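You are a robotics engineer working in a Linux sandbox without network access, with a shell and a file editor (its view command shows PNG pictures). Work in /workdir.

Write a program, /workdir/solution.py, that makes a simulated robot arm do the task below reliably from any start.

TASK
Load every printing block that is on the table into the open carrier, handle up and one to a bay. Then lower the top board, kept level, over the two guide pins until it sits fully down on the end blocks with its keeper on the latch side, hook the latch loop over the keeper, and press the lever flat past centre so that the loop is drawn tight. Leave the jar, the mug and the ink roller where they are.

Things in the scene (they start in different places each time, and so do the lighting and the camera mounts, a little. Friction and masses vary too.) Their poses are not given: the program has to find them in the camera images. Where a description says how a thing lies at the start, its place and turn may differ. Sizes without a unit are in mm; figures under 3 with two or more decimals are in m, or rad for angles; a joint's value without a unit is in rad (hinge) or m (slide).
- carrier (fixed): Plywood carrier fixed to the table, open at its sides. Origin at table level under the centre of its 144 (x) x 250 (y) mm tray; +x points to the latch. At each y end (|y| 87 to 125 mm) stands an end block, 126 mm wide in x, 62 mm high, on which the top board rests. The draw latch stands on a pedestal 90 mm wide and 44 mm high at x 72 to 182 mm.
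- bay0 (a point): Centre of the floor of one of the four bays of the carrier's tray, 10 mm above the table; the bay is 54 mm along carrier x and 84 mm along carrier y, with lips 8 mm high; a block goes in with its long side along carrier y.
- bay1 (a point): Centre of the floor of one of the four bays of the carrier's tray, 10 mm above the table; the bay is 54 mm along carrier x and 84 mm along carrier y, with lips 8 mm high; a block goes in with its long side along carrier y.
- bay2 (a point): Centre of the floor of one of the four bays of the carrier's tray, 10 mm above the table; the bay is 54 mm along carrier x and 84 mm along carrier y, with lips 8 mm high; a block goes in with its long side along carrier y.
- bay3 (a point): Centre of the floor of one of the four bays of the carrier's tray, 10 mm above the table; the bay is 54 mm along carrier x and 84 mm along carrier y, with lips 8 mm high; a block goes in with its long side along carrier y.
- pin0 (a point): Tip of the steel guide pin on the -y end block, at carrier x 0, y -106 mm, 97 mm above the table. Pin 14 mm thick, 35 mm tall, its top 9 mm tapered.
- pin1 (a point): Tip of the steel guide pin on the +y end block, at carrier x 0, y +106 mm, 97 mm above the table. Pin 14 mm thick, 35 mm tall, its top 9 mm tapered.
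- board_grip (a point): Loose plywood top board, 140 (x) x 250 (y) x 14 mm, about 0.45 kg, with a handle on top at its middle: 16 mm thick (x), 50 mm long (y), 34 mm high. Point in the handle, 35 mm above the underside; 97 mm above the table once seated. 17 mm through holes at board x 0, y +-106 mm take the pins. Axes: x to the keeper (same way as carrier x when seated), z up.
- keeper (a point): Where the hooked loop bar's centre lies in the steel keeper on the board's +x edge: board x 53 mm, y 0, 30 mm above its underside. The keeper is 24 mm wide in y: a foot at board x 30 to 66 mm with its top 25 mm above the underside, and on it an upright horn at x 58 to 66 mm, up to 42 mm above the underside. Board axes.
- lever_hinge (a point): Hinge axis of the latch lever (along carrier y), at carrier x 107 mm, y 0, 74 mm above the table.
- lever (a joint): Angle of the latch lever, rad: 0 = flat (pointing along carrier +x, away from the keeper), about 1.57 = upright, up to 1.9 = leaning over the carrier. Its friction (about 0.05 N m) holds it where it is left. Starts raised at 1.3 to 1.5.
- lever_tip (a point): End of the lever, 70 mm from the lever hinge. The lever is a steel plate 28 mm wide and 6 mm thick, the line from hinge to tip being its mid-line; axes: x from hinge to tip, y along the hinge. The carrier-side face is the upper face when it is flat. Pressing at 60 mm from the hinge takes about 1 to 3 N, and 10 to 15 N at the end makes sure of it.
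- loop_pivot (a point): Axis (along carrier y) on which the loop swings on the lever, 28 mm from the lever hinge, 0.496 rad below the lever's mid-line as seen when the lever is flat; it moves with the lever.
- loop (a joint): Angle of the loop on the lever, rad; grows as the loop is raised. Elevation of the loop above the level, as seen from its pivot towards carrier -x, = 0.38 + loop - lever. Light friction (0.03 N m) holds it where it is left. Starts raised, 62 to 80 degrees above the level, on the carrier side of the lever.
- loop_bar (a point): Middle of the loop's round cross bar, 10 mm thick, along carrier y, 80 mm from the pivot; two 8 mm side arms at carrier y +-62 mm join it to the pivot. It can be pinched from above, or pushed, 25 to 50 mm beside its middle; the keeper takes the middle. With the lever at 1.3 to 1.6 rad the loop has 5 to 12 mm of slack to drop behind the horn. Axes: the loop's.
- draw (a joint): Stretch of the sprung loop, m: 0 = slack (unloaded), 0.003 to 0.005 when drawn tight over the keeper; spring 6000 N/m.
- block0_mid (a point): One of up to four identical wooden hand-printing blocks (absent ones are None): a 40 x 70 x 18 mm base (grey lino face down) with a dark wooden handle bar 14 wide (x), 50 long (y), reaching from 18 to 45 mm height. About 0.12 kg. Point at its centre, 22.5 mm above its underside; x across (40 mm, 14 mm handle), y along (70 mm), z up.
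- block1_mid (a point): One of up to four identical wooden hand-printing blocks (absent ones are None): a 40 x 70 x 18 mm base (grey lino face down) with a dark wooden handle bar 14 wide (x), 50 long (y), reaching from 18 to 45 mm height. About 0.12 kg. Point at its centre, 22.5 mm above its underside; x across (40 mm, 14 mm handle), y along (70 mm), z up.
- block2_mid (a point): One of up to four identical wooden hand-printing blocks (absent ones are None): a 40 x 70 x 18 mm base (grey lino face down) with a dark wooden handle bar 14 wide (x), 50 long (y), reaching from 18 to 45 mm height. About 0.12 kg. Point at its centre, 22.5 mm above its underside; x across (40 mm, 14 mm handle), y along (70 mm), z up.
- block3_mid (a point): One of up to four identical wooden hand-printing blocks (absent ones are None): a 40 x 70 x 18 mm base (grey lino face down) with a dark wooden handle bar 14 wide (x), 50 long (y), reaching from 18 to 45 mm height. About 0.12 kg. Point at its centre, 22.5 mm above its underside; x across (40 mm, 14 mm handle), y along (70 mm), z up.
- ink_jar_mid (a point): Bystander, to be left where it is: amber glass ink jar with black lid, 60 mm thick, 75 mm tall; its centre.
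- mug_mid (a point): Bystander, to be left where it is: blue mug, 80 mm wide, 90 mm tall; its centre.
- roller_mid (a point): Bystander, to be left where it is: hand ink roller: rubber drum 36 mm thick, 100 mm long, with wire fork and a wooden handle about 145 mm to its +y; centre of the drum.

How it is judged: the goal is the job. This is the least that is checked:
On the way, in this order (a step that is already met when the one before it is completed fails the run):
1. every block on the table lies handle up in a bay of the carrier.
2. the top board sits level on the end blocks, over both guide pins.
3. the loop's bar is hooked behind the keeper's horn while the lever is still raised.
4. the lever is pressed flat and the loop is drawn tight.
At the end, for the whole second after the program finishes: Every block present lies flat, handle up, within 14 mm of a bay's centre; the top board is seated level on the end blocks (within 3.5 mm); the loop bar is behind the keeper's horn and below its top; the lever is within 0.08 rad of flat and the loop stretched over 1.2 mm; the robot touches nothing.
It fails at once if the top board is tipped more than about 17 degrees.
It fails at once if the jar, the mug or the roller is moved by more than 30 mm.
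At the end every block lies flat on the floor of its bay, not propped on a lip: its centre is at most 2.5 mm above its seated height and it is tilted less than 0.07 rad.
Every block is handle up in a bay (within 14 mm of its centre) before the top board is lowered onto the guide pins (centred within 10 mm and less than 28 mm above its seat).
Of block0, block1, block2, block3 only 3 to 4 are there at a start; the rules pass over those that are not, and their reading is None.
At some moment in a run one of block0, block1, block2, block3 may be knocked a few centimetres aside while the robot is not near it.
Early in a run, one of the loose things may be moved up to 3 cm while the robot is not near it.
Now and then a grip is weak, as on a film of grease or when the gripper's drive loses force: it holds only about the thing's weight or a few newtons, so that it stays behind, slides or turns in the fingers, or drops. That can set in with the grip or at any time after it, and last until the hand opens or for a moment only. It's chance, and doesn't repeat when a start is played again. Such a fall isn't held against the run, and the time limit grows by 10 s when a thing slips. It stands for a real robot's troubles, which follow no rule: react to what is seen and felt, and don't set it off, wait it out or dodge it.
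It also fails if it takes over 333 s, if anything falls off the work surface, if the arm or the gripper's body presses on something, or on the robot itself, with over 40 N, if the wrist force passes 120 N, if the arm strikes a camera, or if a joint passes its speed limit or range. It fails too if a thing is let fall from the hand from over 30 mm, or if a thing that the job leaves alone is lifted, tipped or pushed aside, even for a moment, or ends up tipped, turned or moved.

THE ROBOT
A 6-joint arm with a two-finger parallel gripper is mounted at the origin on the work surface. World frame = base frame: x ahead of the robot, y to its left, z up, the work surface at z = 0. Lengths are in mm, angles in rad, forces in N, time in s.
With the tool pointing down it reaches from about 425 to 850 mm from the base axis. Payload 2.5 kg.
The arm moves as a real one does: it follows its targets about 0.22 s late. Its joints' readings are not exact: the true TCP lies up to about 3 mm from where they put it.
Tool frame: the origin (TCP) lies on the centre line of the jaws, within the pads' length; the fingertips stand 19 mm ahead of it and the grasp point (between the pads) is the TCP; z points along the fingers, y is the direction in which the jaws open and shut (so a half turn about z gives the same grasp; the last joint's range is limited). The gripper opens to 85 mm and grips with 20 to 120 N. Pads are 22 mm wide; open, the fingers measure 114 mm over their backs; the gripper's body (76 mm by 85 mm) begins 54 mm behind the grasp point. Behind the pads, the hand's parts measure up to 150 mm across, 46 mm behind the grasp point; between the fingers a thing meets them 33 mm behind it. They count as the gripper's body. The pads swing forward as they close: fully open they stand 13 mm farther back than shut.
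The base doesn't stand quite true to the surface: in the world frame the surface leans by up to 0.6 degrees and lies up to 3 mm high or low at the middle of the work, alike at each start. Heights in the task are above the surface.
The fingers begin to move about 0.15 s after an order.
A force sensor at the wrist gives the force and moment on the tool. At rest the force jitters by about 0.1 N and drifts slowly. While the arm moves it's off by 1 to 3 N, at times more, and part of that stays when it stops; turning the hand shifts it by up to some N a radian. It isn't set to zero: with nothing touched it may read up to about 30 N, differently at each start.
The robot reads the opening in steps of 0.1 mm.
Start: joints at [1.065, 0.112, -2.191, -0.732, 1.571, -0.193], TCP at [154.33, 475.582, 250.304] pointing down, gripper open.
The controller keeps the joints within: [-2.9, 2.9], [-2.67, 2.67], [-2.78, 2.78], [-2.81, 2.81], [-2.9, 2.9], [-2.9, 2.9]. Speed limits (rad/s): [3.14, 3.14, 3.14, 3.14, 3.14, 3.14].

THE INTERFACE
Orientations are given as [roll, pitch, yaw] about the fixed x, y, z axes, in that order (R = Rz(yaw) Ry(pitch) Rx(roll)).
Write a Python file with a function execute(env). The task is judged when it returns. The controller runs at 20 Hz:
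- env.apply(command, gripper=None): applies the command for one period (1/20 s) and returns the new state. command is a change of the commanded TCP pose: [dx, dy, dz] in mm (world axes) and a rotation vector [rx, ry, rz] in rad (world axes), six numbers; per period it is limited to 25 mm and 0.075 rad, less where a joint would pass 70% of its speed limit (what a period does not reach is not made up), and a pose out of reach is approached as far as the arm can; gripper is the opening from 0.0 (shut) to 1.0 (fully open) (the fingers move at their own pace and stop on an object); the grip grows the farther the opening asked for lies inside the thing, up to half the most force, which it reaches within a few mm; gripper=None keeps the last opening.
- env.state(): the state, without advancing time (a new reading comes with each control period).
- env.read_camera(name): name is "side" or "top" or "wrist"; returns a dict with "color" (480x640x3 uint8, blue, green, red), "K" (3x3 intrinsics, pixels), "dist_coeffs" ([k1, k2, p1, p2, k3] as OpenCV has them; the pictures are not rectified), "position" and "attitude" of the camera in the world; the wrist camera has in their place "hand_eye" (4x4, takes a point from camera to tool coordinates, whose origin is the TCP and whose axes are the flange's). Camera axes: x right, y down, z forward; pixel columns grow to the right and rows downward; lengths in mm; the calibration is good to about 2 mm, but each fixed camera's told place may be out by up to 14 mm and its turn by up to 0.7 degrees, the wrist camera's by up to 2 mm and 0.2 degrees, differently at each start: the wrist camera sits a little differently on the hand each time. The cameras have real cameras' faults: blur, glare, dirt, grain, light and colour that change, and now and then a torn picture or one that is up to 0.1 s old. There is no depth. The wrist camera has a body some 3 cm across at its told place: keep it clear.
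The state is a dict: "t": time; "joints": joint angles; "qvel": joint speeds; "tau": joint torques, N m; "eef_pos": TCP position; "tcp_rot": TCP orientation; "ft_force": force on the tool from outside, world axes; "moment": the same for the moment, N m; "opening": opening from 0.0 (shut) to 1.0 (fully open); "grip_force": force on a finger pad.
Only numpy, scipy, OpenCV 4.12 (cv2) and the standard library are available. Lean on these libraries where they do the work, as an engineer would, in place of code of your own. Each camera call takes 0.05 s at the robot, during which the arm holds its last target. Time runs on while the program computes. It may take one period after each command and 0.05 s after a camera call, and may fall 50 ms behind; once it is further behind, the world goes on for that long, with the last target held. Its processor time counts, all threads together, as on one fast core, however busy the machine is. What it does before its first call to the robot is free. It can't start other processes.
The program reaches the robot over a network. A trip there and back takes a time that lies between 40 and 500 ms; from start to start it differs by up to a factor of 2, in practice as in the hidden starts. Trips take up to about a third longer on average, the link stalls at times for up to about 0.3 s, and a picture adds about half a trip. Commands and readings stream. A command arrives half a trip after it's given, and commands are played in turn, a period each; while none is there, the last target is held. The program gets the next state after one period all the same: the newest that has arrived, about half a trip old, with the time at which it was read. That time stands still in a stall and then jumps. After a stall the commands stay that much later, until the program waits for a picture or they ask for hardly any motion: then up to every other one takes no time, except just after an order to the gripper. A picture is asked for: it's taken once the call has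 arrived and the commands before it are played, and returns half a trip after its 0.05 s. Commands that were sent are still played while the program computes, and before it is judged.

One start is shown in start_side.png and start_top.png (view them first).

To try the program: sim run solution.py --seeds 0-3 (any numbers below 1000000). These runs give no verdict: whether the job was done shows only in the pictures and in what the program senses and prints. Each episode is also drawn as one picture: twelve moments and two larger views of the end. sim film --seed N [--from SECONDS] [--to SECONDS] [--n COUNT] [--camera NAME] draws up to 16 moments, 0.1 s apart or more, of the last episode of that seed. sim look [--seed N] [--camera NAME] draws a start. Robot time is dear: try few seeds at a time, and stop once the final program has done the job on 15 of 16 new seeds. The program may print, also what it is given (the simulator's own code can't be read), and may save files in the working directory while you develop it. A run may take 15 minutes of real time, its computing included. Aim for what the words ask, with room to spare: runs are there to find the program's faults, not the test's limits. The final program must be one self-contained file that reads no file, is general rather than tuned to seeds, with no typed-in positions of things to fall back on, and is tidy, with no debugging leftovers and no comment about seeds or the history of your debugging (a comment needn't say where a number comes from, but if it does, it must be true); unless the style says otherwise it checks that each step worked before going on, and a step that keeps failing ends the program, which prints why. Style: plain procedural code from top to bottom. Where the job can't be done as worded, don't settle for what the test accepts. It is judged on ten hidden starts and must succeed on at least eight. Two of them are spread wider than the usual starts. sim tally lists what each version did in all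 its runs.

View /workdir/start_side.png

View /workdir/start_top.png

```bash
cd /workdir; ls -la; sim --help; nproc; python3 -V
```

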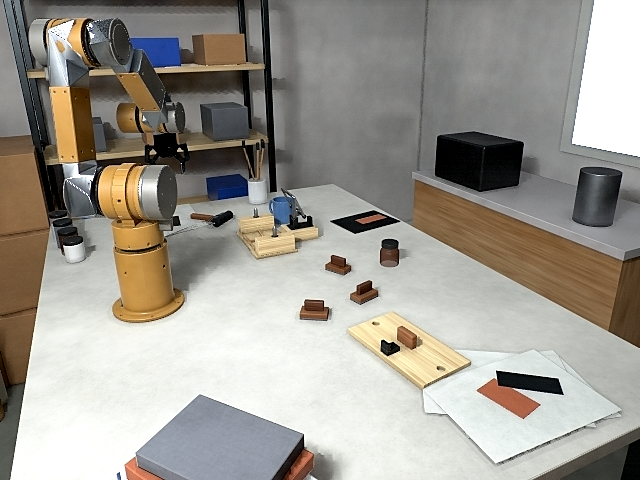

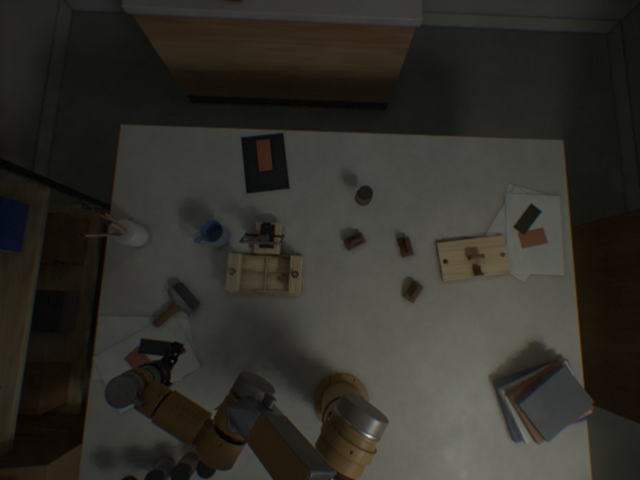

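```text
total 748
drwxr-xr-x  3 agent agent   4096 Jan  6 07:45 .
drwxr-xr-x 23 root  root    4096 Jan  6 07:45 ..
drwxr-xr-x  2 agent agent   4096 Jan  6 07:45 pics
-rw-r--r--  1 agent agent 452038 Jan  1  1970 start_side.png
-rw-r--r--  1 agent agent 297232 Jan  1  1970 start_top.png
usage: sim [-h] {run,look,film,tally} ...

positional arguments:
  {run,look,film,tally}

options:
  -h, --help            show this help message and exit
4
Python 3.13.15
```

```bash
cd /workdir; for c in run look film tally; do sim $c --help; done; ls pics; python3 -c "import cv2,scipy,numpy;print(cv2.__version__,scipy.__version__,numpy.__version__)"; pip list 2>/dev/null
```

```bash
cd /workdir; for s in 0 1 2 3 4 5 6 7; do sim look --seed $s --camera top; done; sim look --seed 0 --camera wrist; ls pics
```

```text
usage: sim run [-h] [--seeds SEEDS] [--film] program

positional arguments:
  program

options:
  -h, --help     show this help message and exit
  --seeds SEEDS
  --film
usage: sim look [-h] [--seed SEED] [--camera CAMERA]

options:
  -h, --help       show this help message and exit
  --seed SEED
  --camera CAMERA
usage: sim film [-h] [--seed SEED] [--from START] [--to STOP] [--n N]
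                [--camera CAMERA]

options:
  -h, --help       show this help message and exit
  --seed SEED
  --from START
  --to STOP
  --n N
  --camera CAMERA
usage: sim tally [-h] [program]

positional arguments:
  program

options:
  -h, --help  show this help message and exit
4.12.0 1.16.1 2.3.5
```

```text
picture: /workdir/pics/look_1.png
picture: /workdir/pics/look_2.png
picture: /workdir/pics/look_3.png
picture: /workdir/pics/look_4.png
picture: /workdir/pics/look_5.png
picture: /workdir/pics/look_6.png
picture: /workdir/pics/look_7.png
picture: /workdir/pics/look_8.png
picture: /workdir/pics/look_9.png
look_1.png
look_2.png
look_3.png
look_4.png
look_5.png
look_6.png
look_7.png
look_8.png
look_9.png
```

```bash
cd /workdir; python3 -c "
import cv2,numpy as np
ims=[cv2.imread(f'pics/look_{i}.png') for i in range(1,10)]
print([i.shape for i in ims])
cv2.imwrite('m.png',np.vstack([np.hstack(ims[i*3:i*3+3]) for i in range(3)]))"
```

View /workdir/m.png

```text
[(480, 640, 3), (480, 640, 3), (480, 640, 3), (480, 640, 3), (480, 640, 3), (480, 640, 3), (480, 640, 3), (480, 640, 3), (480, 640, 3)]
```

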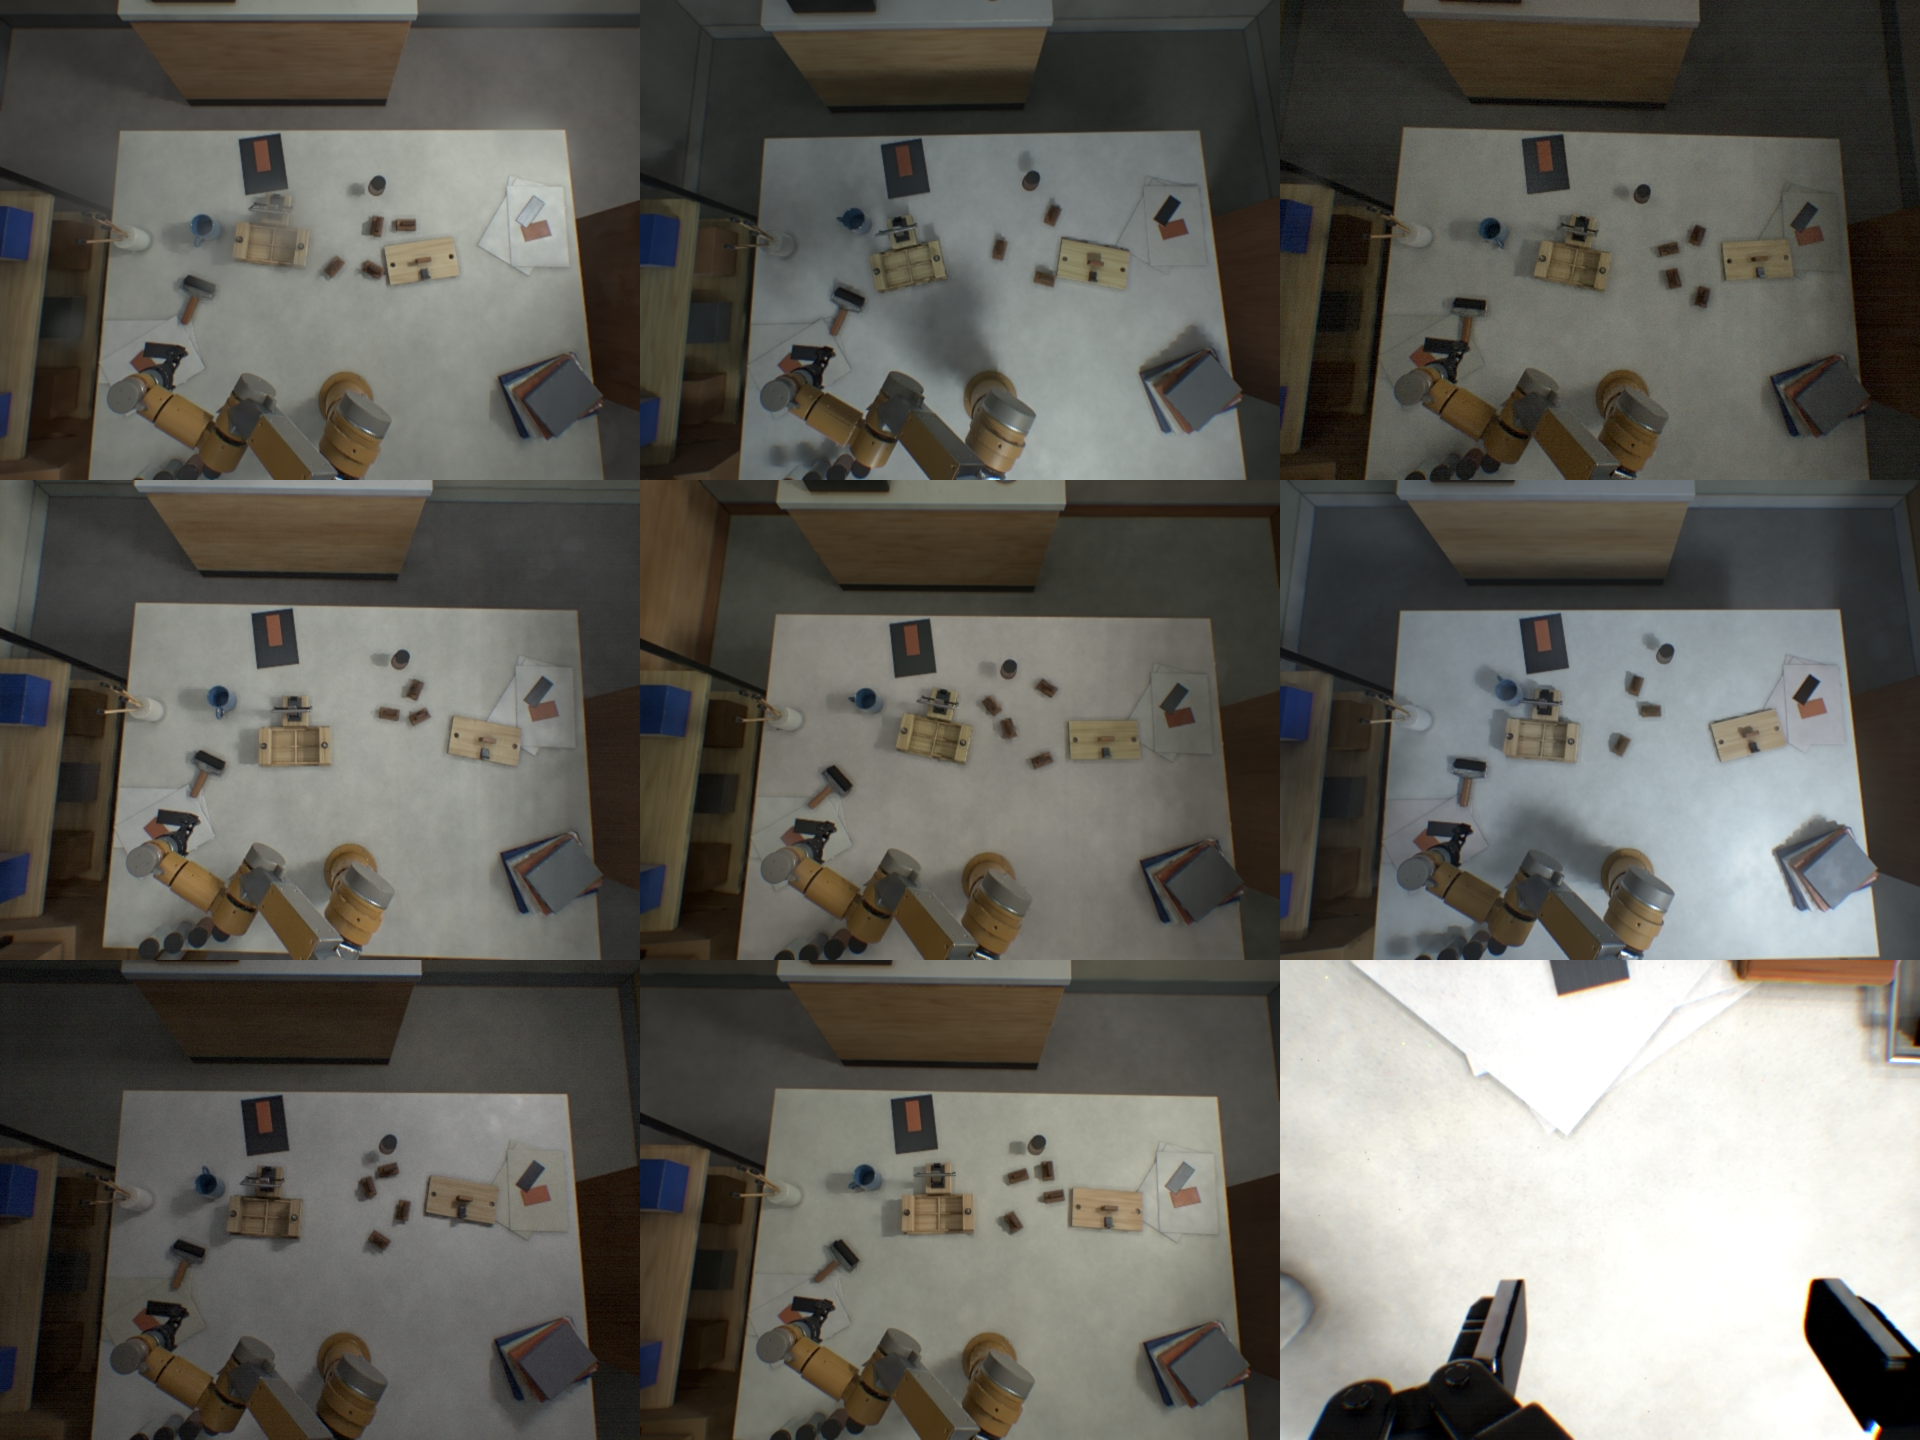

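```bash
cd /workdir; mkdir -p d; cat > probe.py <<'E'
import numpy as np, cv2, pickle, time
from scipy.spatial.transform import Rotation as R
def execute(env):
    np.set_printoptions(precision=3,suppress=True)
    s=env.state(); print(s)
    out=[]
    for n in ['top','side','wrist']:
        c=env.read_camera(n); print(n,{k:v for k,v in c.items() if k!='color'}); out.append((n,c,env.state()))
    p=np.array(s['eef_pos'],float); r=R.from_euler('xyz',s['tcp_rot'])
    log=[]
    def go(P,yaw):
        nonlocal p,r
        Rt=R.from_euler('xyz',[np.pi,0,yaw])
        d=np.array(P)-p; w=(Rt*r.inv()).as_rotvec()
        n=int(max(np.linalg.norm(d)/12,np.linalg.norm(w)/.04,4)*1.3)+1
        u=np.diff((1-np.cos(np.linspace(0,np.pi,n+1)))/2)
        for k in u: log.append(env.apply(list(d*k)+list(w*k)))
        p=np.array(P,float); r=Rt
        for i in range(20): s=env.apply([0]*6); log.append(s)
        c=env.read_camera('wrist'); s=env.state(); out.append(('wrist',c,s))
        print(P,yaw,s['t'],np.array(s['eef_pos']),np.array(s['tcp_rot']),np.array(s['joints']),np.array(s['ft_force']))
    y0=s['tcp_rot'][2]
    go([400,330,280],y0)
    go([480,250,280],y0-0.6)
    go([480,250,280],y0-1.2)
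    go([520,250,200],y0-1.2)
    go([520,-50,280],y0-1.2)
    go([480,-400,280],y0-1.2)
    go([480,-400,180],y0-1.2)
    pickle.dump((out,log),open('d/probe_%d.pkl'%int(time.time()*10%1e6),'wb'))
E
time sim run probe.py --seeds 0; ls d
```

```text
seed 0: ran (20.37 s)
  peaks (forces smoothed over 0.04 s; joint_speed as a share of its limit): {'wrist_N': 1.45, 'joint_speed': 0.28}
  printed:
    {'t': 0.0, 'joints': array([ 1.065,  0.112, -2.191, -0.727,  1.571, -0.193]), 'qvel': array([ 0.001, -0.001, -0.002, -0.001, -0.002, -0.   ]), 'tau': array([ -0.089, -30.425,  22.288,  -5.847,   0.001,   0.004]), 'eef_pos': array([153.833, 474.706, 249.231]), 'tcp_rot': array([-3.141,  0.005,  1.257]), 'ft_force': array([  5.584,  10.63 , -17.799]), 'moment': array([ 0.27 , -0.338, -0.116]), 'grip_force': 0.0, 'opening': 1.0004683840749415}
    top {'K': array([[348.12,   0.  , 328.36],
           [  0.  , 348.12, 240.66],
           [  0.  ,   0.  ,   1.  ]]), 'dist_coeffs': array([0., 0., 0., 0., 0.]), 'position': array([ 375.41 ,   56.836, 1256.713]), 'attitude': array([-2.999,  0.002, -1.584])}
    side {'K': array([[490.5 ,   0.  , 316.42],
           [  0.  , 490.5 , 217.2 ],
           [  0.  ,   0.  ,   1.  ]]), 'dist_coeffs': array([-0.,  0.,  0.,  0.,  0.]), 'position': array([  -63.414, -1246.47 ,   627.352]), 'attitude': array([-1.911,  0.002, -0.429])}
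    wrist {'K': array([[490.84,   0.  , 316.42],
           [  0.  , 490.84, 217.2 ],
           [  0.  ,   0.  ,   1.  ]]), 'dist_coeffs': array([0., 0., 0., 0., 0.]), 'hand_eye': array([[   0.001,   -0.945,   -0.326,   82.828],
           [   1.   ,    0.001,    0.   ,  -21.29 ],
           [   0.   ,   -0.326,    0.945, -123.085],
           [   0.   ,    0.   ,    0.   ,    1.   ]])}
    [400, 330, 280] 1.2570319105511227 3.925 [400.486 330.881 281.068] [ 3.141 -0.005  1.257] [ 0.504  0.099 -2.079 -0.611  1.573 -0.753] [  5.1    10.828 -18.067]
    [480, 250, 280] 0.6570319105511228 6.3583 [480.491 250.883 281.07 ] [ 3.141 -0.005  0.657] [ 0.303  0.159 -2.008 -0.601  1.572 -0.354] [  5.874  10.729 -18.212]
    [480, 250, 280] 0.05703191055112278 8.7083 [480.495 250.876 281.067] [ 3.141 -0.005  0.057] [ 0.305  0.159 -2.008 -0.601  1.569  0.248] [  6.048  10.215 -17.741]
    [520, 250, 200] 0.05703191055112278 10.6167 [520.575 250.883 201.175] [ 3.141 -0.005  0.057] [ 0.284  0.409 -2.002 -0.845  1.569  0.227] [  5.931  10.261 -17.589]
    [520, -50, 280] 0.05703191055112278 13.725 [520.493 -49.115 281.067] [ 3.141 -0.005  0.057] [-0.278  0.108 -2.069 -0.611  1.571 -0.335] [  5.6    10.097 -17.84 ]
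    [480, -400, 280] 0.05703191055112278 17.075 [ 480.512 -399.102  281.073] [ 3.141 -0.005  0.057] [-0.848  0.369 -1.722 -0.524  1.574 -0.905] [  5.911  10.632 -18.072]
    [480, -400, 180] 0.05703191055112278 18.9833 [ 480.519 -399.13   181.112] [ 3.141 -0.005  0.057] [-0.848  0.549 -1.847 -0.829  1.574 -0.905] [  6.102  10.034 -17.882]
seed 0 drawn, picture: /workdir/pics/film_1_0.png
1 run
probe_216622.pkl

real	0m19.132s
user	0m0.029s
sys	0m0.000s
```

```bash
cd /workdir; python3 -c "
import cv2,numpy as np,pickle,glob
o,l=pickle.load(open(glob.glob('d/probe*')[0],'rb'))
for n,c,s in o[:3]: print(c['dist_coeffs'].tolist())
ims=[c['color'] for n,c,s in o[1:]]
cv2.imwrite('m.png',np.vstack([np.hstack(ims[i*3:i*3+3]) for i in range(3)]))
np.set_printoptions(precision=2,suppress=True)
for s in l[:70]: print(round(s['t'],2),s['eef_pos'],s['ft_force'])
"
```

View /workdir/m.png

View /workdir/pics/film_1_0.png

```text
[0.0, 0.0, 0.0, 0.0, 0.0]
[-0.0, 0.0, 0.0, 0.0, 0.0]
[0.0, 0.0, 0.0, 0.0, 0.0]
0.99 [153.84 474.73 249.27] [  5.6   10.57 -17.79]
1.05 [153.84 474.73 249.27] [  5.49  10.41 -17.89]
1.09 [153.85 474.74 249.28] [  5.62  10.65 -17.78]
1.16 [153.85 474.74 249.28] [  5.55  10.37 -17.89]
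1.19 [153.85 474.73 249.27] [  5.46  10.44 -17.76]
1.23 [153.84 474.73 249.27] [  5.5   10.42 -17.95]
1.3 [153.84 474.73 249.28] [  5.45  10.54 -17.88]
1.37 [154.51 474.51 249.61] [  4.86  11.55 -18.31]
1.42 [156.03 474.14 250.26] [  4.87  11.23 -18.59]
1.44 [157.04 473.83 250.65] [  5.3  10.5 -18. ]
1.49 [159.26 472.91 251.27] [  5.53  11.23 -17.82]
1.56 [162.84 470.83 251.68] [  4.21  11.39 -18.06]
1.6 [166.11 469.07 252.16] [  5.    11.91 -18.12]
1.65 [171.03 466.51 253.02] [  5.31  11.93 -17.48]
1.71 [177.99 462.49 253.88] [  5.47  11.39 -18.08]
1.73 [181.34 460.45 254.19] [  5.75  11.67 -18.14]
1.81 [192.8  453.76 255.52] [  4.69  11.5  -18.69]
1.84 [198.53 450.51 256.29] [  5.13  11.03 -18.28]
1.9 [209.34 444.31 257.7 ] [  5.58  10.6  -17.94]
1.96 [221.03 437.56 259.18] [  6.03  10.05 -18.15]
2.0 [229.82 432.4  260.23] [  5.22  10.96 -17.57]
2.04 [238.7  426.79 260.95] [  6.3   11.22 -18.18]
2.08 [245.93 422.17 261.42] [  5.    10.75 -18.41]
2.15 [263.15 411.99 263.42] [  4.52  11.67 -18.45]
2.18 [271.   407.48 264.49] [  4.29  11.11 -18.3 ]
2.26 [288.65 397.17 266.74] [  5.94  11.43 -17.1 ]
2.27 [292.53 394.84 267.24] [  6.27  11.57 -17.57]
2.36 [311.72 383.62 270.58] [  4.74  11.21 -18.08]
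2.42 [324.73 376.   272.54] [  6.02  10.96 -17.73]
2.43 [328.28 373.88 272.97] [  6.02  11.01 -18.77]
2.52 [345.15 363.69 274.98] [  4.97  10.31 -18.23]
2.56 [352.98 358.97 275.93] [  5.63  10.66 -17.37]
2.6 [360.32 354.54 276.83] [  5.31   9.75 -18.16]
2.64 [367.1  350.43 277.66] [  5.91  10.54 -18.04]
2.7 [375.58 345.26 278.68] [  5.69  11.21 -18.78]
2.76 [382.77 341.   279.51] [  6.72  11.58 -18.72]
2.82 [388.56 337.62 280.08] [  6.05  10.74 -17.84]
2.85 [391.21 336.09 280.3 ] [  6.03   9.79 -17.57]
2.91 [394.67 334.08 280.55] [  6.29  10.14 -18.05]
2.95 [396.32 333.13 280.66] [  6.08  10.79 -17.51]
3.01 [397.82 332.28 280.76] [  5.08  10.33 -17.97]
3.04 [398.39 331.97 280.81] [  5.61  10.96 -17.78]
3.08 [398.9  331.71 280.87] [  6.07  11.08 -18.05]
3.17 [399.54 331.4  280.97] [  5.43  10.68 -18.43]
3.21 [399.74 331.31 280.99] [  5.48  10.55 -18.22]
3.25 [399.89 331.23 281.02] [  5.62  10.57 -17.82]
3.32 [400.07 331.14 281.04] [  5.49  10.51 -17.97]
3.36 [400.16 331.09 281.05] [  5.29  10.58 -18.  ]
3.41 [400.23 331.05 281.05] [  5.12  10.6  -17.92]
3.46 [400.3  331.01 281.05] [  5.21  10.86 -17.76]
3.51 [400.34 330.98 281.05] [  5.27  10.9  -18.02]
3.54 [400.37 330.96 281.06] [  5.19  10.82 -17.96]
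3.97 [400.49 330.88 281.07] [  5.14  10.81 -18.09]
4.05 [400.49 330.88 281.07] [  5.13  10.79 -18.11]
4.1 [400.49 330.87 281.07] [  5.08  10.76 -17.99]
4.14 [400.49 330.88 281.07] [  4.99  10.75 -18.06]
4.19 [400.49 330.88 281.07] [  4.99  10.81 -18.  ]
4.23 [400.5  330.88 281.07] [  5.2   10.79 -17.99]
4.28 [400.57 330.8  281.07] [  5.11  10.96 -18.19]
4.32 [400.74 330.63 281.07] [  5.04  11.2  -18.21]
4.37 [401.37 330.01 281.09] [  4.56  11.1  -18.5 ]
4.45 [403.44 327.97 281.09] [  5.45  11.45 -18.5 ]
4.49 [405.12 326.32 281.1 ] [  5.21  11.65 -18.2 ]
4.54 [407.86 323.63 281.1 ] [  5.59  12.08 -18.42]
4.59 [411.31 320.23 281.1 ] [  5.62  11.   -18.67]
4.64 [415.26 316.36 281.1 ] [  6.14  10.99 -18.3 ]
4.69 [419.68 311.99 281.09] [  4.64   9.99 -17.46]
4.74 [424.68 307.06 281.07] [  5.58  10.04 -17.61]
4.8 [431.02 300.82 281.06] [  4.99  10.4  -18.53]
4.84 [435.79 296.1  281.05] [  5.29  10.39 -17.9 ]
```

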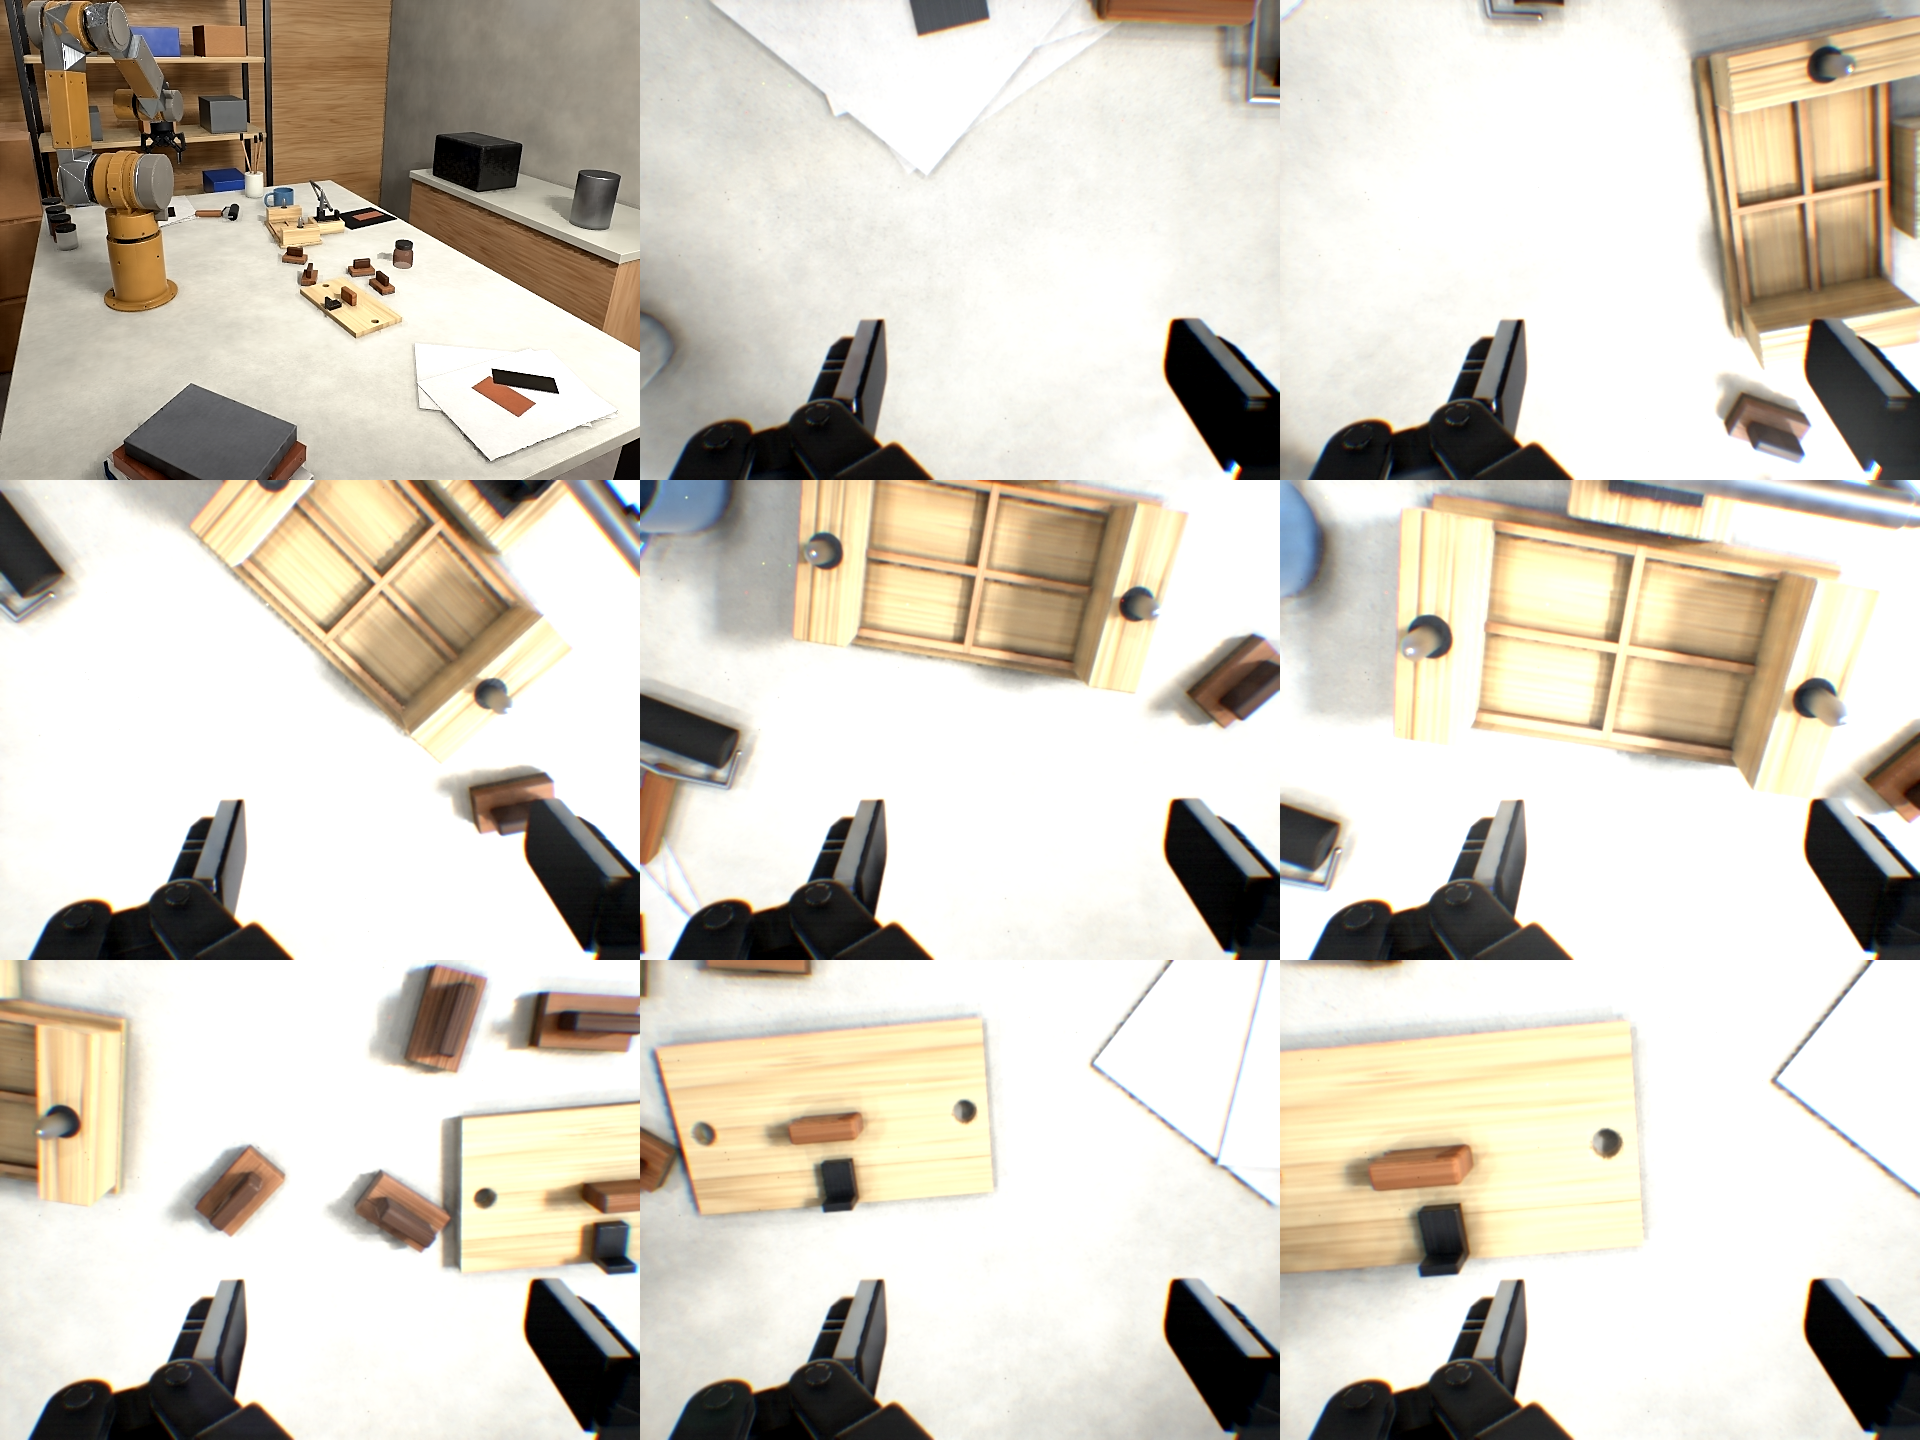

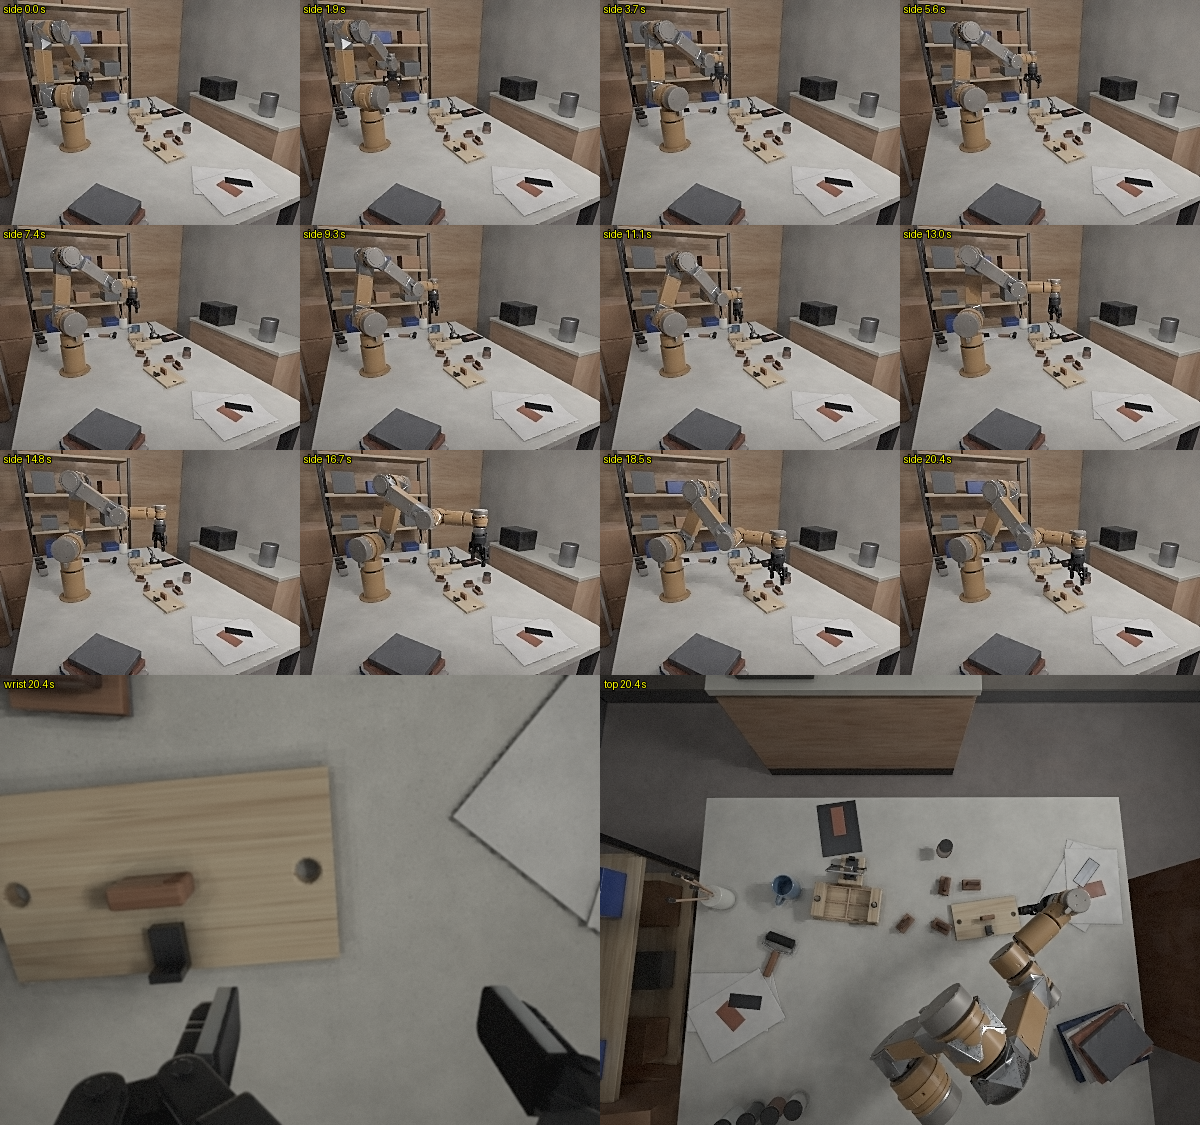

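```bash
cd /workdir; for s in $(seq 8 31); do sim look --seed $s --camera top >/dev/null; done; mkdir -p tops; for i in $(seq 1 8); do cp pics/look_$i.png tops/$((i-1)).png; done; for i in $(seq 10 33); do cp pics/look_$i.png tops/$((i-2)).png; done
cat > t1.py <<'E'
import cv2,numpy as np
from scipy.spatial.transform import Rotation as R
K=np.array([[348.12,0,328.36],[0,348.12,240.66],[0,0,1]]);P=np.array([375.41,56.8,1256.7]);Rc=R.from_euler('xyz',[-2.999,.002,-1.584]).as_matrix()
xs=np.arange(900,200,-3.);ys=np.arange(650,-750,-3.)
X,Y=np.meshgrid(xs,ys,indexing='ij')
q=(np.stack([X,Y,X*0+20],-1)-P)@Rc@K.T
m=(q[...,:2]/q[...,2:]).astype(np.float32)
o=[]
for i in range(32):
    im=cv2.remap(cv2.imread(f'tops/{i}.png'),m,None,cv2.INTER_LINEAR).astype(np.float32)
    im=im/np.median(im.reshape(-1,3),0)*180
    o.append(np.clip(im,0,255).astype(np.uint8))
cv2.imwrite('m.png',np.vstack([np.hstack(o[i*4:i*4+4]) for i in range(8)]))
E
python3 t1.py
```

View /workdir/m.png

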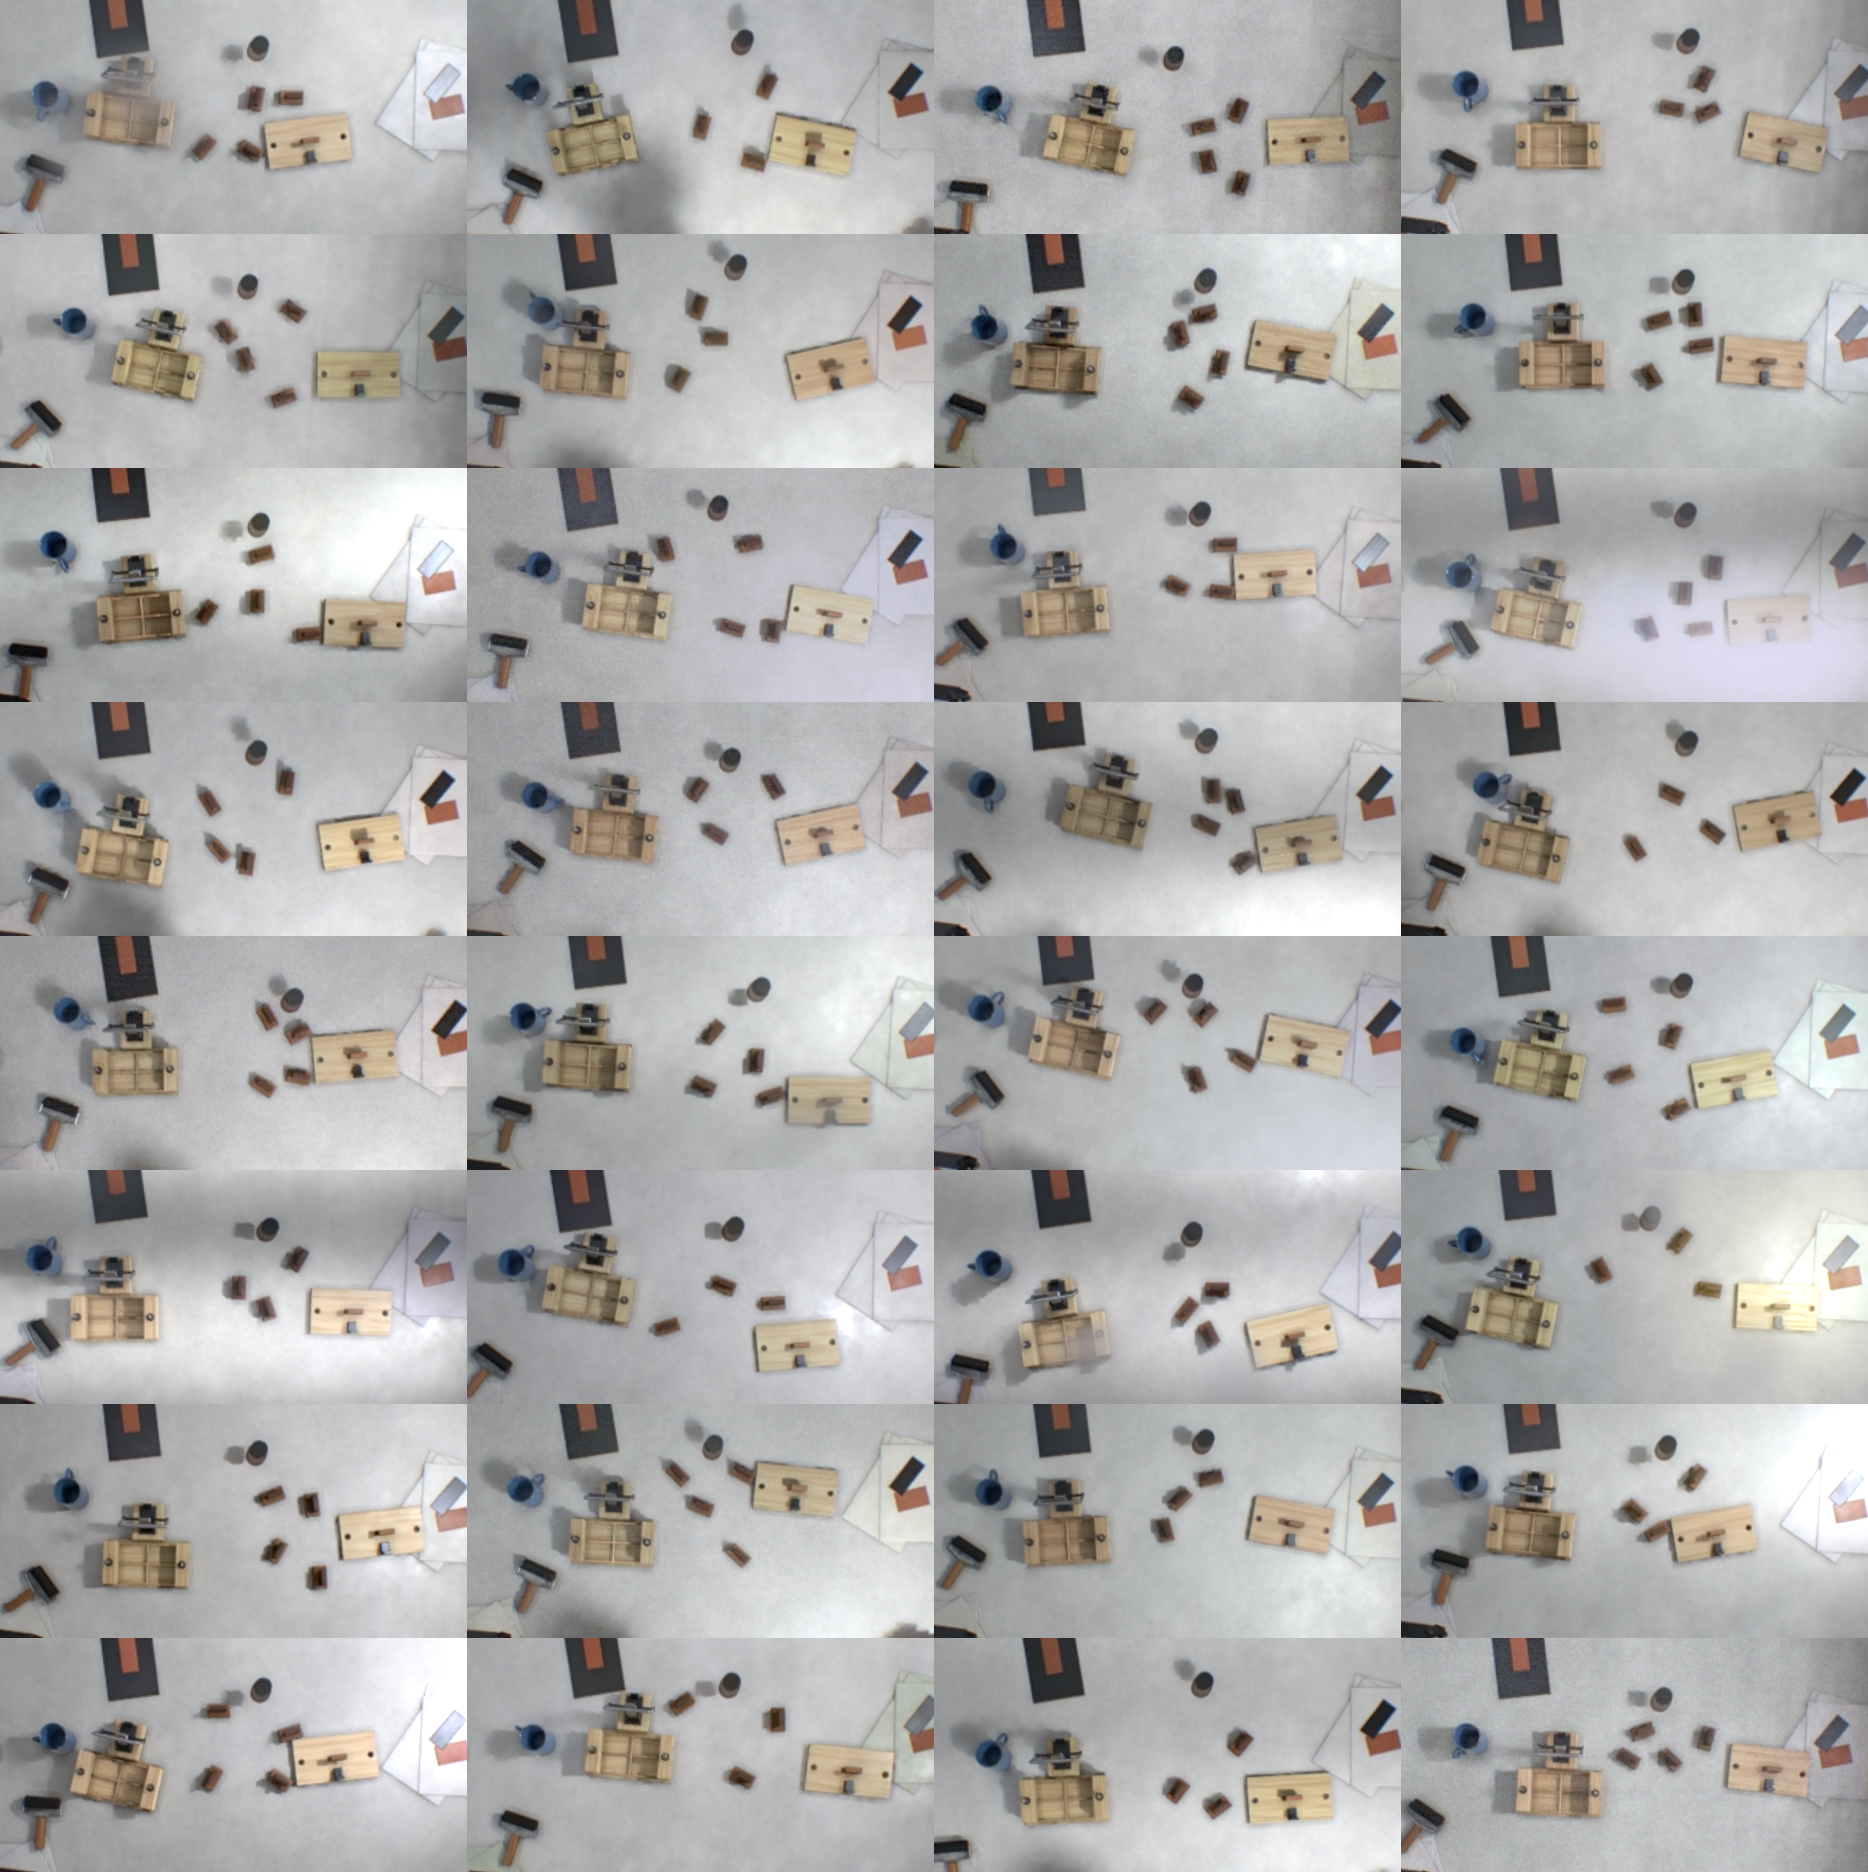

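```bash
cd /workdir; cat > base.py <<'E'
import cv2
import numpy as np
from scipy.optimize import least_squares
from scipy.spatial.transform import Rotation

cv2.setNumThreads(1)

def pose(x, y, z, yaw=0.0, pitch=0.0, roll=0.0):
    T = np.eye(4)
    T[:3, :3] = Rotation.from_euler("xyz", [roll, pitch, yaw]).as_matrix()
    T[:3, 3] = x, y, z
    return T

def place(T, points):
    return np.asarray(points, float) @ T[:3, :3].T + T[:3, 3]

def heading(T):
    return np.arctan2(T[1, 0], T[0, 0])

def wrap(angle, period=2 * np.pi):
    return (angle + period / 2) % period - period / 2

def project(view, points):
    q = (points - view["T"][:3, 3]) @ view["T"][:3, :3]
    x, y = q[..., 0] / np.maximum(q[..., 2], 1), q[..., 1] / np.maximum(q[..., 2], 1)
    k1, k2, p1, p2, k3 = view["dist"]
    r2 = np.minimum(x * x + y * y, 2.0)
    radial = 1 + r2 * (k1 + r2 * (k2 + r2 * k3))
    u = x * radial + 2 * p1 * x * y + p2 * (r2 + 2 * x * x)
    v = y * radial + 2 * p2 * x * y + p1 * (r2 + 2 * y * y)
    K = view["K"]
    return np.stack([K[0, 0] * u + K[0, 2], K[1, 1] * v + K[1, 2]], -1)

def plan_view(view, xs, ys, z):
    X, Y = np.meshgrid(xs, ys, indexing="ij")
    uv = project(view, np.stack([X, Y, np.full(X.shape, float(z))], -1)).astype(np.float32)
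    return cv2.remap(view["image"], uv, None, cv2.INTER_LINEAR, borderMode=cv2.BORDER_REPLICATE)

def plan_features(plan):
    plan = plan / np.median(plan.reshape(-1, 3), axis=0)
    b, g, r = cv2.split(plan.astype(np.float32))
    grey = (b + g + r) / 3
    warm = np.clip((r - b) / (grey + 0.15), -0.05, 0.35) / 0.35
    around = cv2.morphologyEx(cv2.GaussianBlur(grey, (0, 0), 1), cv2.MORPH_CLOSE, np.ones((17, 17)))
    dark = np.clip(1 - grey / (around + 0.02), 0, 0.6) / 0.6
    return np.dstack([warm, dark])

def match(features, patches, angles, step):
    half = int(max(np.hypot(max(-p[0], p[1]), max(-p[2], p[3])) for p in patches) / step) + 3
    X, Y = np.meshgrid(*[np.arange(-half, half + 1) * step] * 2, indexing="ij")
    padded = cv2.copyMakeBorder(features, half, half, half, half, cv2.BORDER_CONSTANT)
    scores = []
    for a in angles:
        x, y = X * np.cos(a) + Y * np.sin(a), Y * np.cos(a) - X * np.sin(a)
        t = np.zeros(X.shape + (features.shape[2],), np.float32)
        for x0, x1, y0, y1, *value in patches:
            t[(x >= x0) & (x <= x1) & (y >= y0) & (y <= y1)] = value
        scores.append(cv2.matchTemplate(padded, cv2.GaussianBlur(t, (0, 0), 0.8), cv2.TM_CCOEFF_NORMED))
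    return np.max(scores, axis=0), angles[np.argmax(scores, axis=0)]

CARRIER_LOOK = [(-70, 70, -125, 125, 1, .1), (70, 182, -45, 45, 1, .1), (92, 165, -22, 22, 0, 1), (95, 120, -66, 66, 0, .7),
                (-11, 11, 95, 117, .2, .8), (-11, 11, -117, -95, .2, .8)]
BOARD_LOOK = [(-70, 70, -125, 125, 1, 0), (-9, 9, -26, 26, 1, .7), (30, 68, -14, 14, 0, 1),
              (-8, 8, 98, 114, .5, .8), (-8, 8, -114, -98, .5, .8)]

def survey(view):
    step = 5.0
    xs, ys = np.arange(200, 950, step), np.arange(-750, 750, step)
    f = plan_features(plan_view(view, xs, ys, 25))
    X, Y = np.meshgrid(xs, ys, indexing="ij")
    free = (np.hypot(X, Y) > 380) & (np.hypot(X, Y) < 870)
    found = []
    for look in CARRIER_LOOK, BOARD_LOOK:
        score, angle = match(f, look, np.radians(np.arange(-180, 180, 6.0)), step)
        i = np.unravel_index(np.argmax(score * free), score.shape)
        found.append((pose(X[i], Y[i], 0, angle[i]), score[i]))
        free &= np.hypot(X - X[i], Y - Y[i]) > 180
    return found
E
cat > t2.py <<'E'
from base import *
import time
K=np.array([[348.12,0,328.36],[0,348.12,240.66],[0,0,1]])
o=[]
for i in range(32):
    v=dict(K=K,dist=np.zeros(5),T=pose(375.41,56.8,1256.7,-1.584,.002,-2.999),image=cv2.imread(f'tops/{i}.png').astype(np.float32))
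    t=time.time();r=survey(v);print(i,[(T[:2,3].tolist(),round(np.degrees(heading(T))),round(float(s),2)) for T,s in r],round(time.time()-t,2))
E
python3 t2.py
```

```text
0 [([540.0, 265.0], -6, 0.79), ([475.0, -275.0], -174, 0.7)] 0.81
1 [([465.0, 270.0], 12, 0.81), ([465.0, -385.0], 168, 0.87)] 0.81
2 [([470.0, 185.0], -12, 0.89), ([480.0, -465.0], -174, 0.86)] 0.8
3 [([465.0, 180.0], 0, 0.89), ([475.0, -495.0], 168, 0.91)] 0.81
4 [([495.0, 180.0], -12, 0.86), ([480.0, -420.0], -180, 0.93)] 0.8
5 [([490.0, 295.0], -6, 0.81), ([500.0, -440.0], -168, 0.92)] 0.78
6 [([500.0, 285.0], -6, 0.83), ([550.0, -420.0], 168, 0.87)] 0.78
7 [([510.0, 170.0], 0, 0.87), ([515.0, -440.0], 174, 0.92)] 0.78
8 [([455.0, 230.0], 6, 0.83), ([435.0, -440.0], -180, 0.8)] 0.79
9 [([470.0, 170.0], -6, 0.78), ([460.0, -440.0], 168, 0.82)] 0.76
10 [([470.0, 255.0], 6, 0.83), ([580.0, -375.0], -174, 0.74)] 0.78
11 [([450.0, 240.0], -12, 0.83), ([450.0, -455.0], -174, 0.75)] 0.78
12 [([440.0, 285.0], -12, 0.81), ([485.0, -435.0], -174, 0.88)] 0.8
13 [([500.0, 210.0], -6, 0.86), ([505.0, -410.0], -168, 0.84)] 0.79
14 [([560.0, 135.0], -12, 0.84), ([480.0, -445.0], -168, 0.85)] 0.79
15 [([455.0, 285.0], -12, 0.83), ([545.0, -475.0], -168, 0.93)] 0.77
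16 [([495.0, 245.0], 0, 0.81), ([540.0, -415.0], -174, 0.84)] 0.81
17 [([515.0, 290.0], -6, 0.78), ([410.0, -440.0], -180, 0.84)] 0.84
18 [([565.0, 230.0], -12, 0.85), ([570.0, -460.0], 168, 0.86)] 0.84
19 [([500.0, 235.0], -12, 0.82), ([470.0, -350.0], -168, 0.86)] 0.84
20 [([460.0, 305.0], 0, 0.83), ([475.0, -400.0], -180, 0.85)] 0.83
21 [([525.0, 290.0], -12, 0.8), ([375.0, -335.0], -174, 0.73)] 0.82
22 [([395.0, 265.0], 6, 0.75), ([405.0, -425.0], -168, 0.87)] 0.84
23 [([460.0, 320.0], -12, 0.82), ([490.0, -470.0], -180, 0.83)] 0.8
24 [([420.0, 210.0], 0, 0.86), ([515.0, -490.0], -174, 0.85)] 0.8
25 [([485.0, 220.0], -6, 0.8), ([645.0, -335.0], 174, 0.82)] 0.79
26 [([490.0, 250.0], 6, 0.87), ([540.0, -420.0], 168, 0.91)] 0.79
27 [([515.0, 260.0], -6, 0.83), ([510.0, -285.0], -168, 0.82)] 0.79
28 [([475.0, 295.0], -12, 0.8), ([540.0, -360.0], -174, 0.77)] 0.79
29 [([550.0, 165.0], -6, 0.78), ([500.0, -495.0], 174, 0.89)] 0.83
30 [([420.0, 265.0], 0, 0.85), ([420.0, -415.0], -174, 0.88)] 0.84
31 [([440.0, 180.0], -6, 0.83), ([505.0, -445.0], 174, 0.87)] 0.79
```

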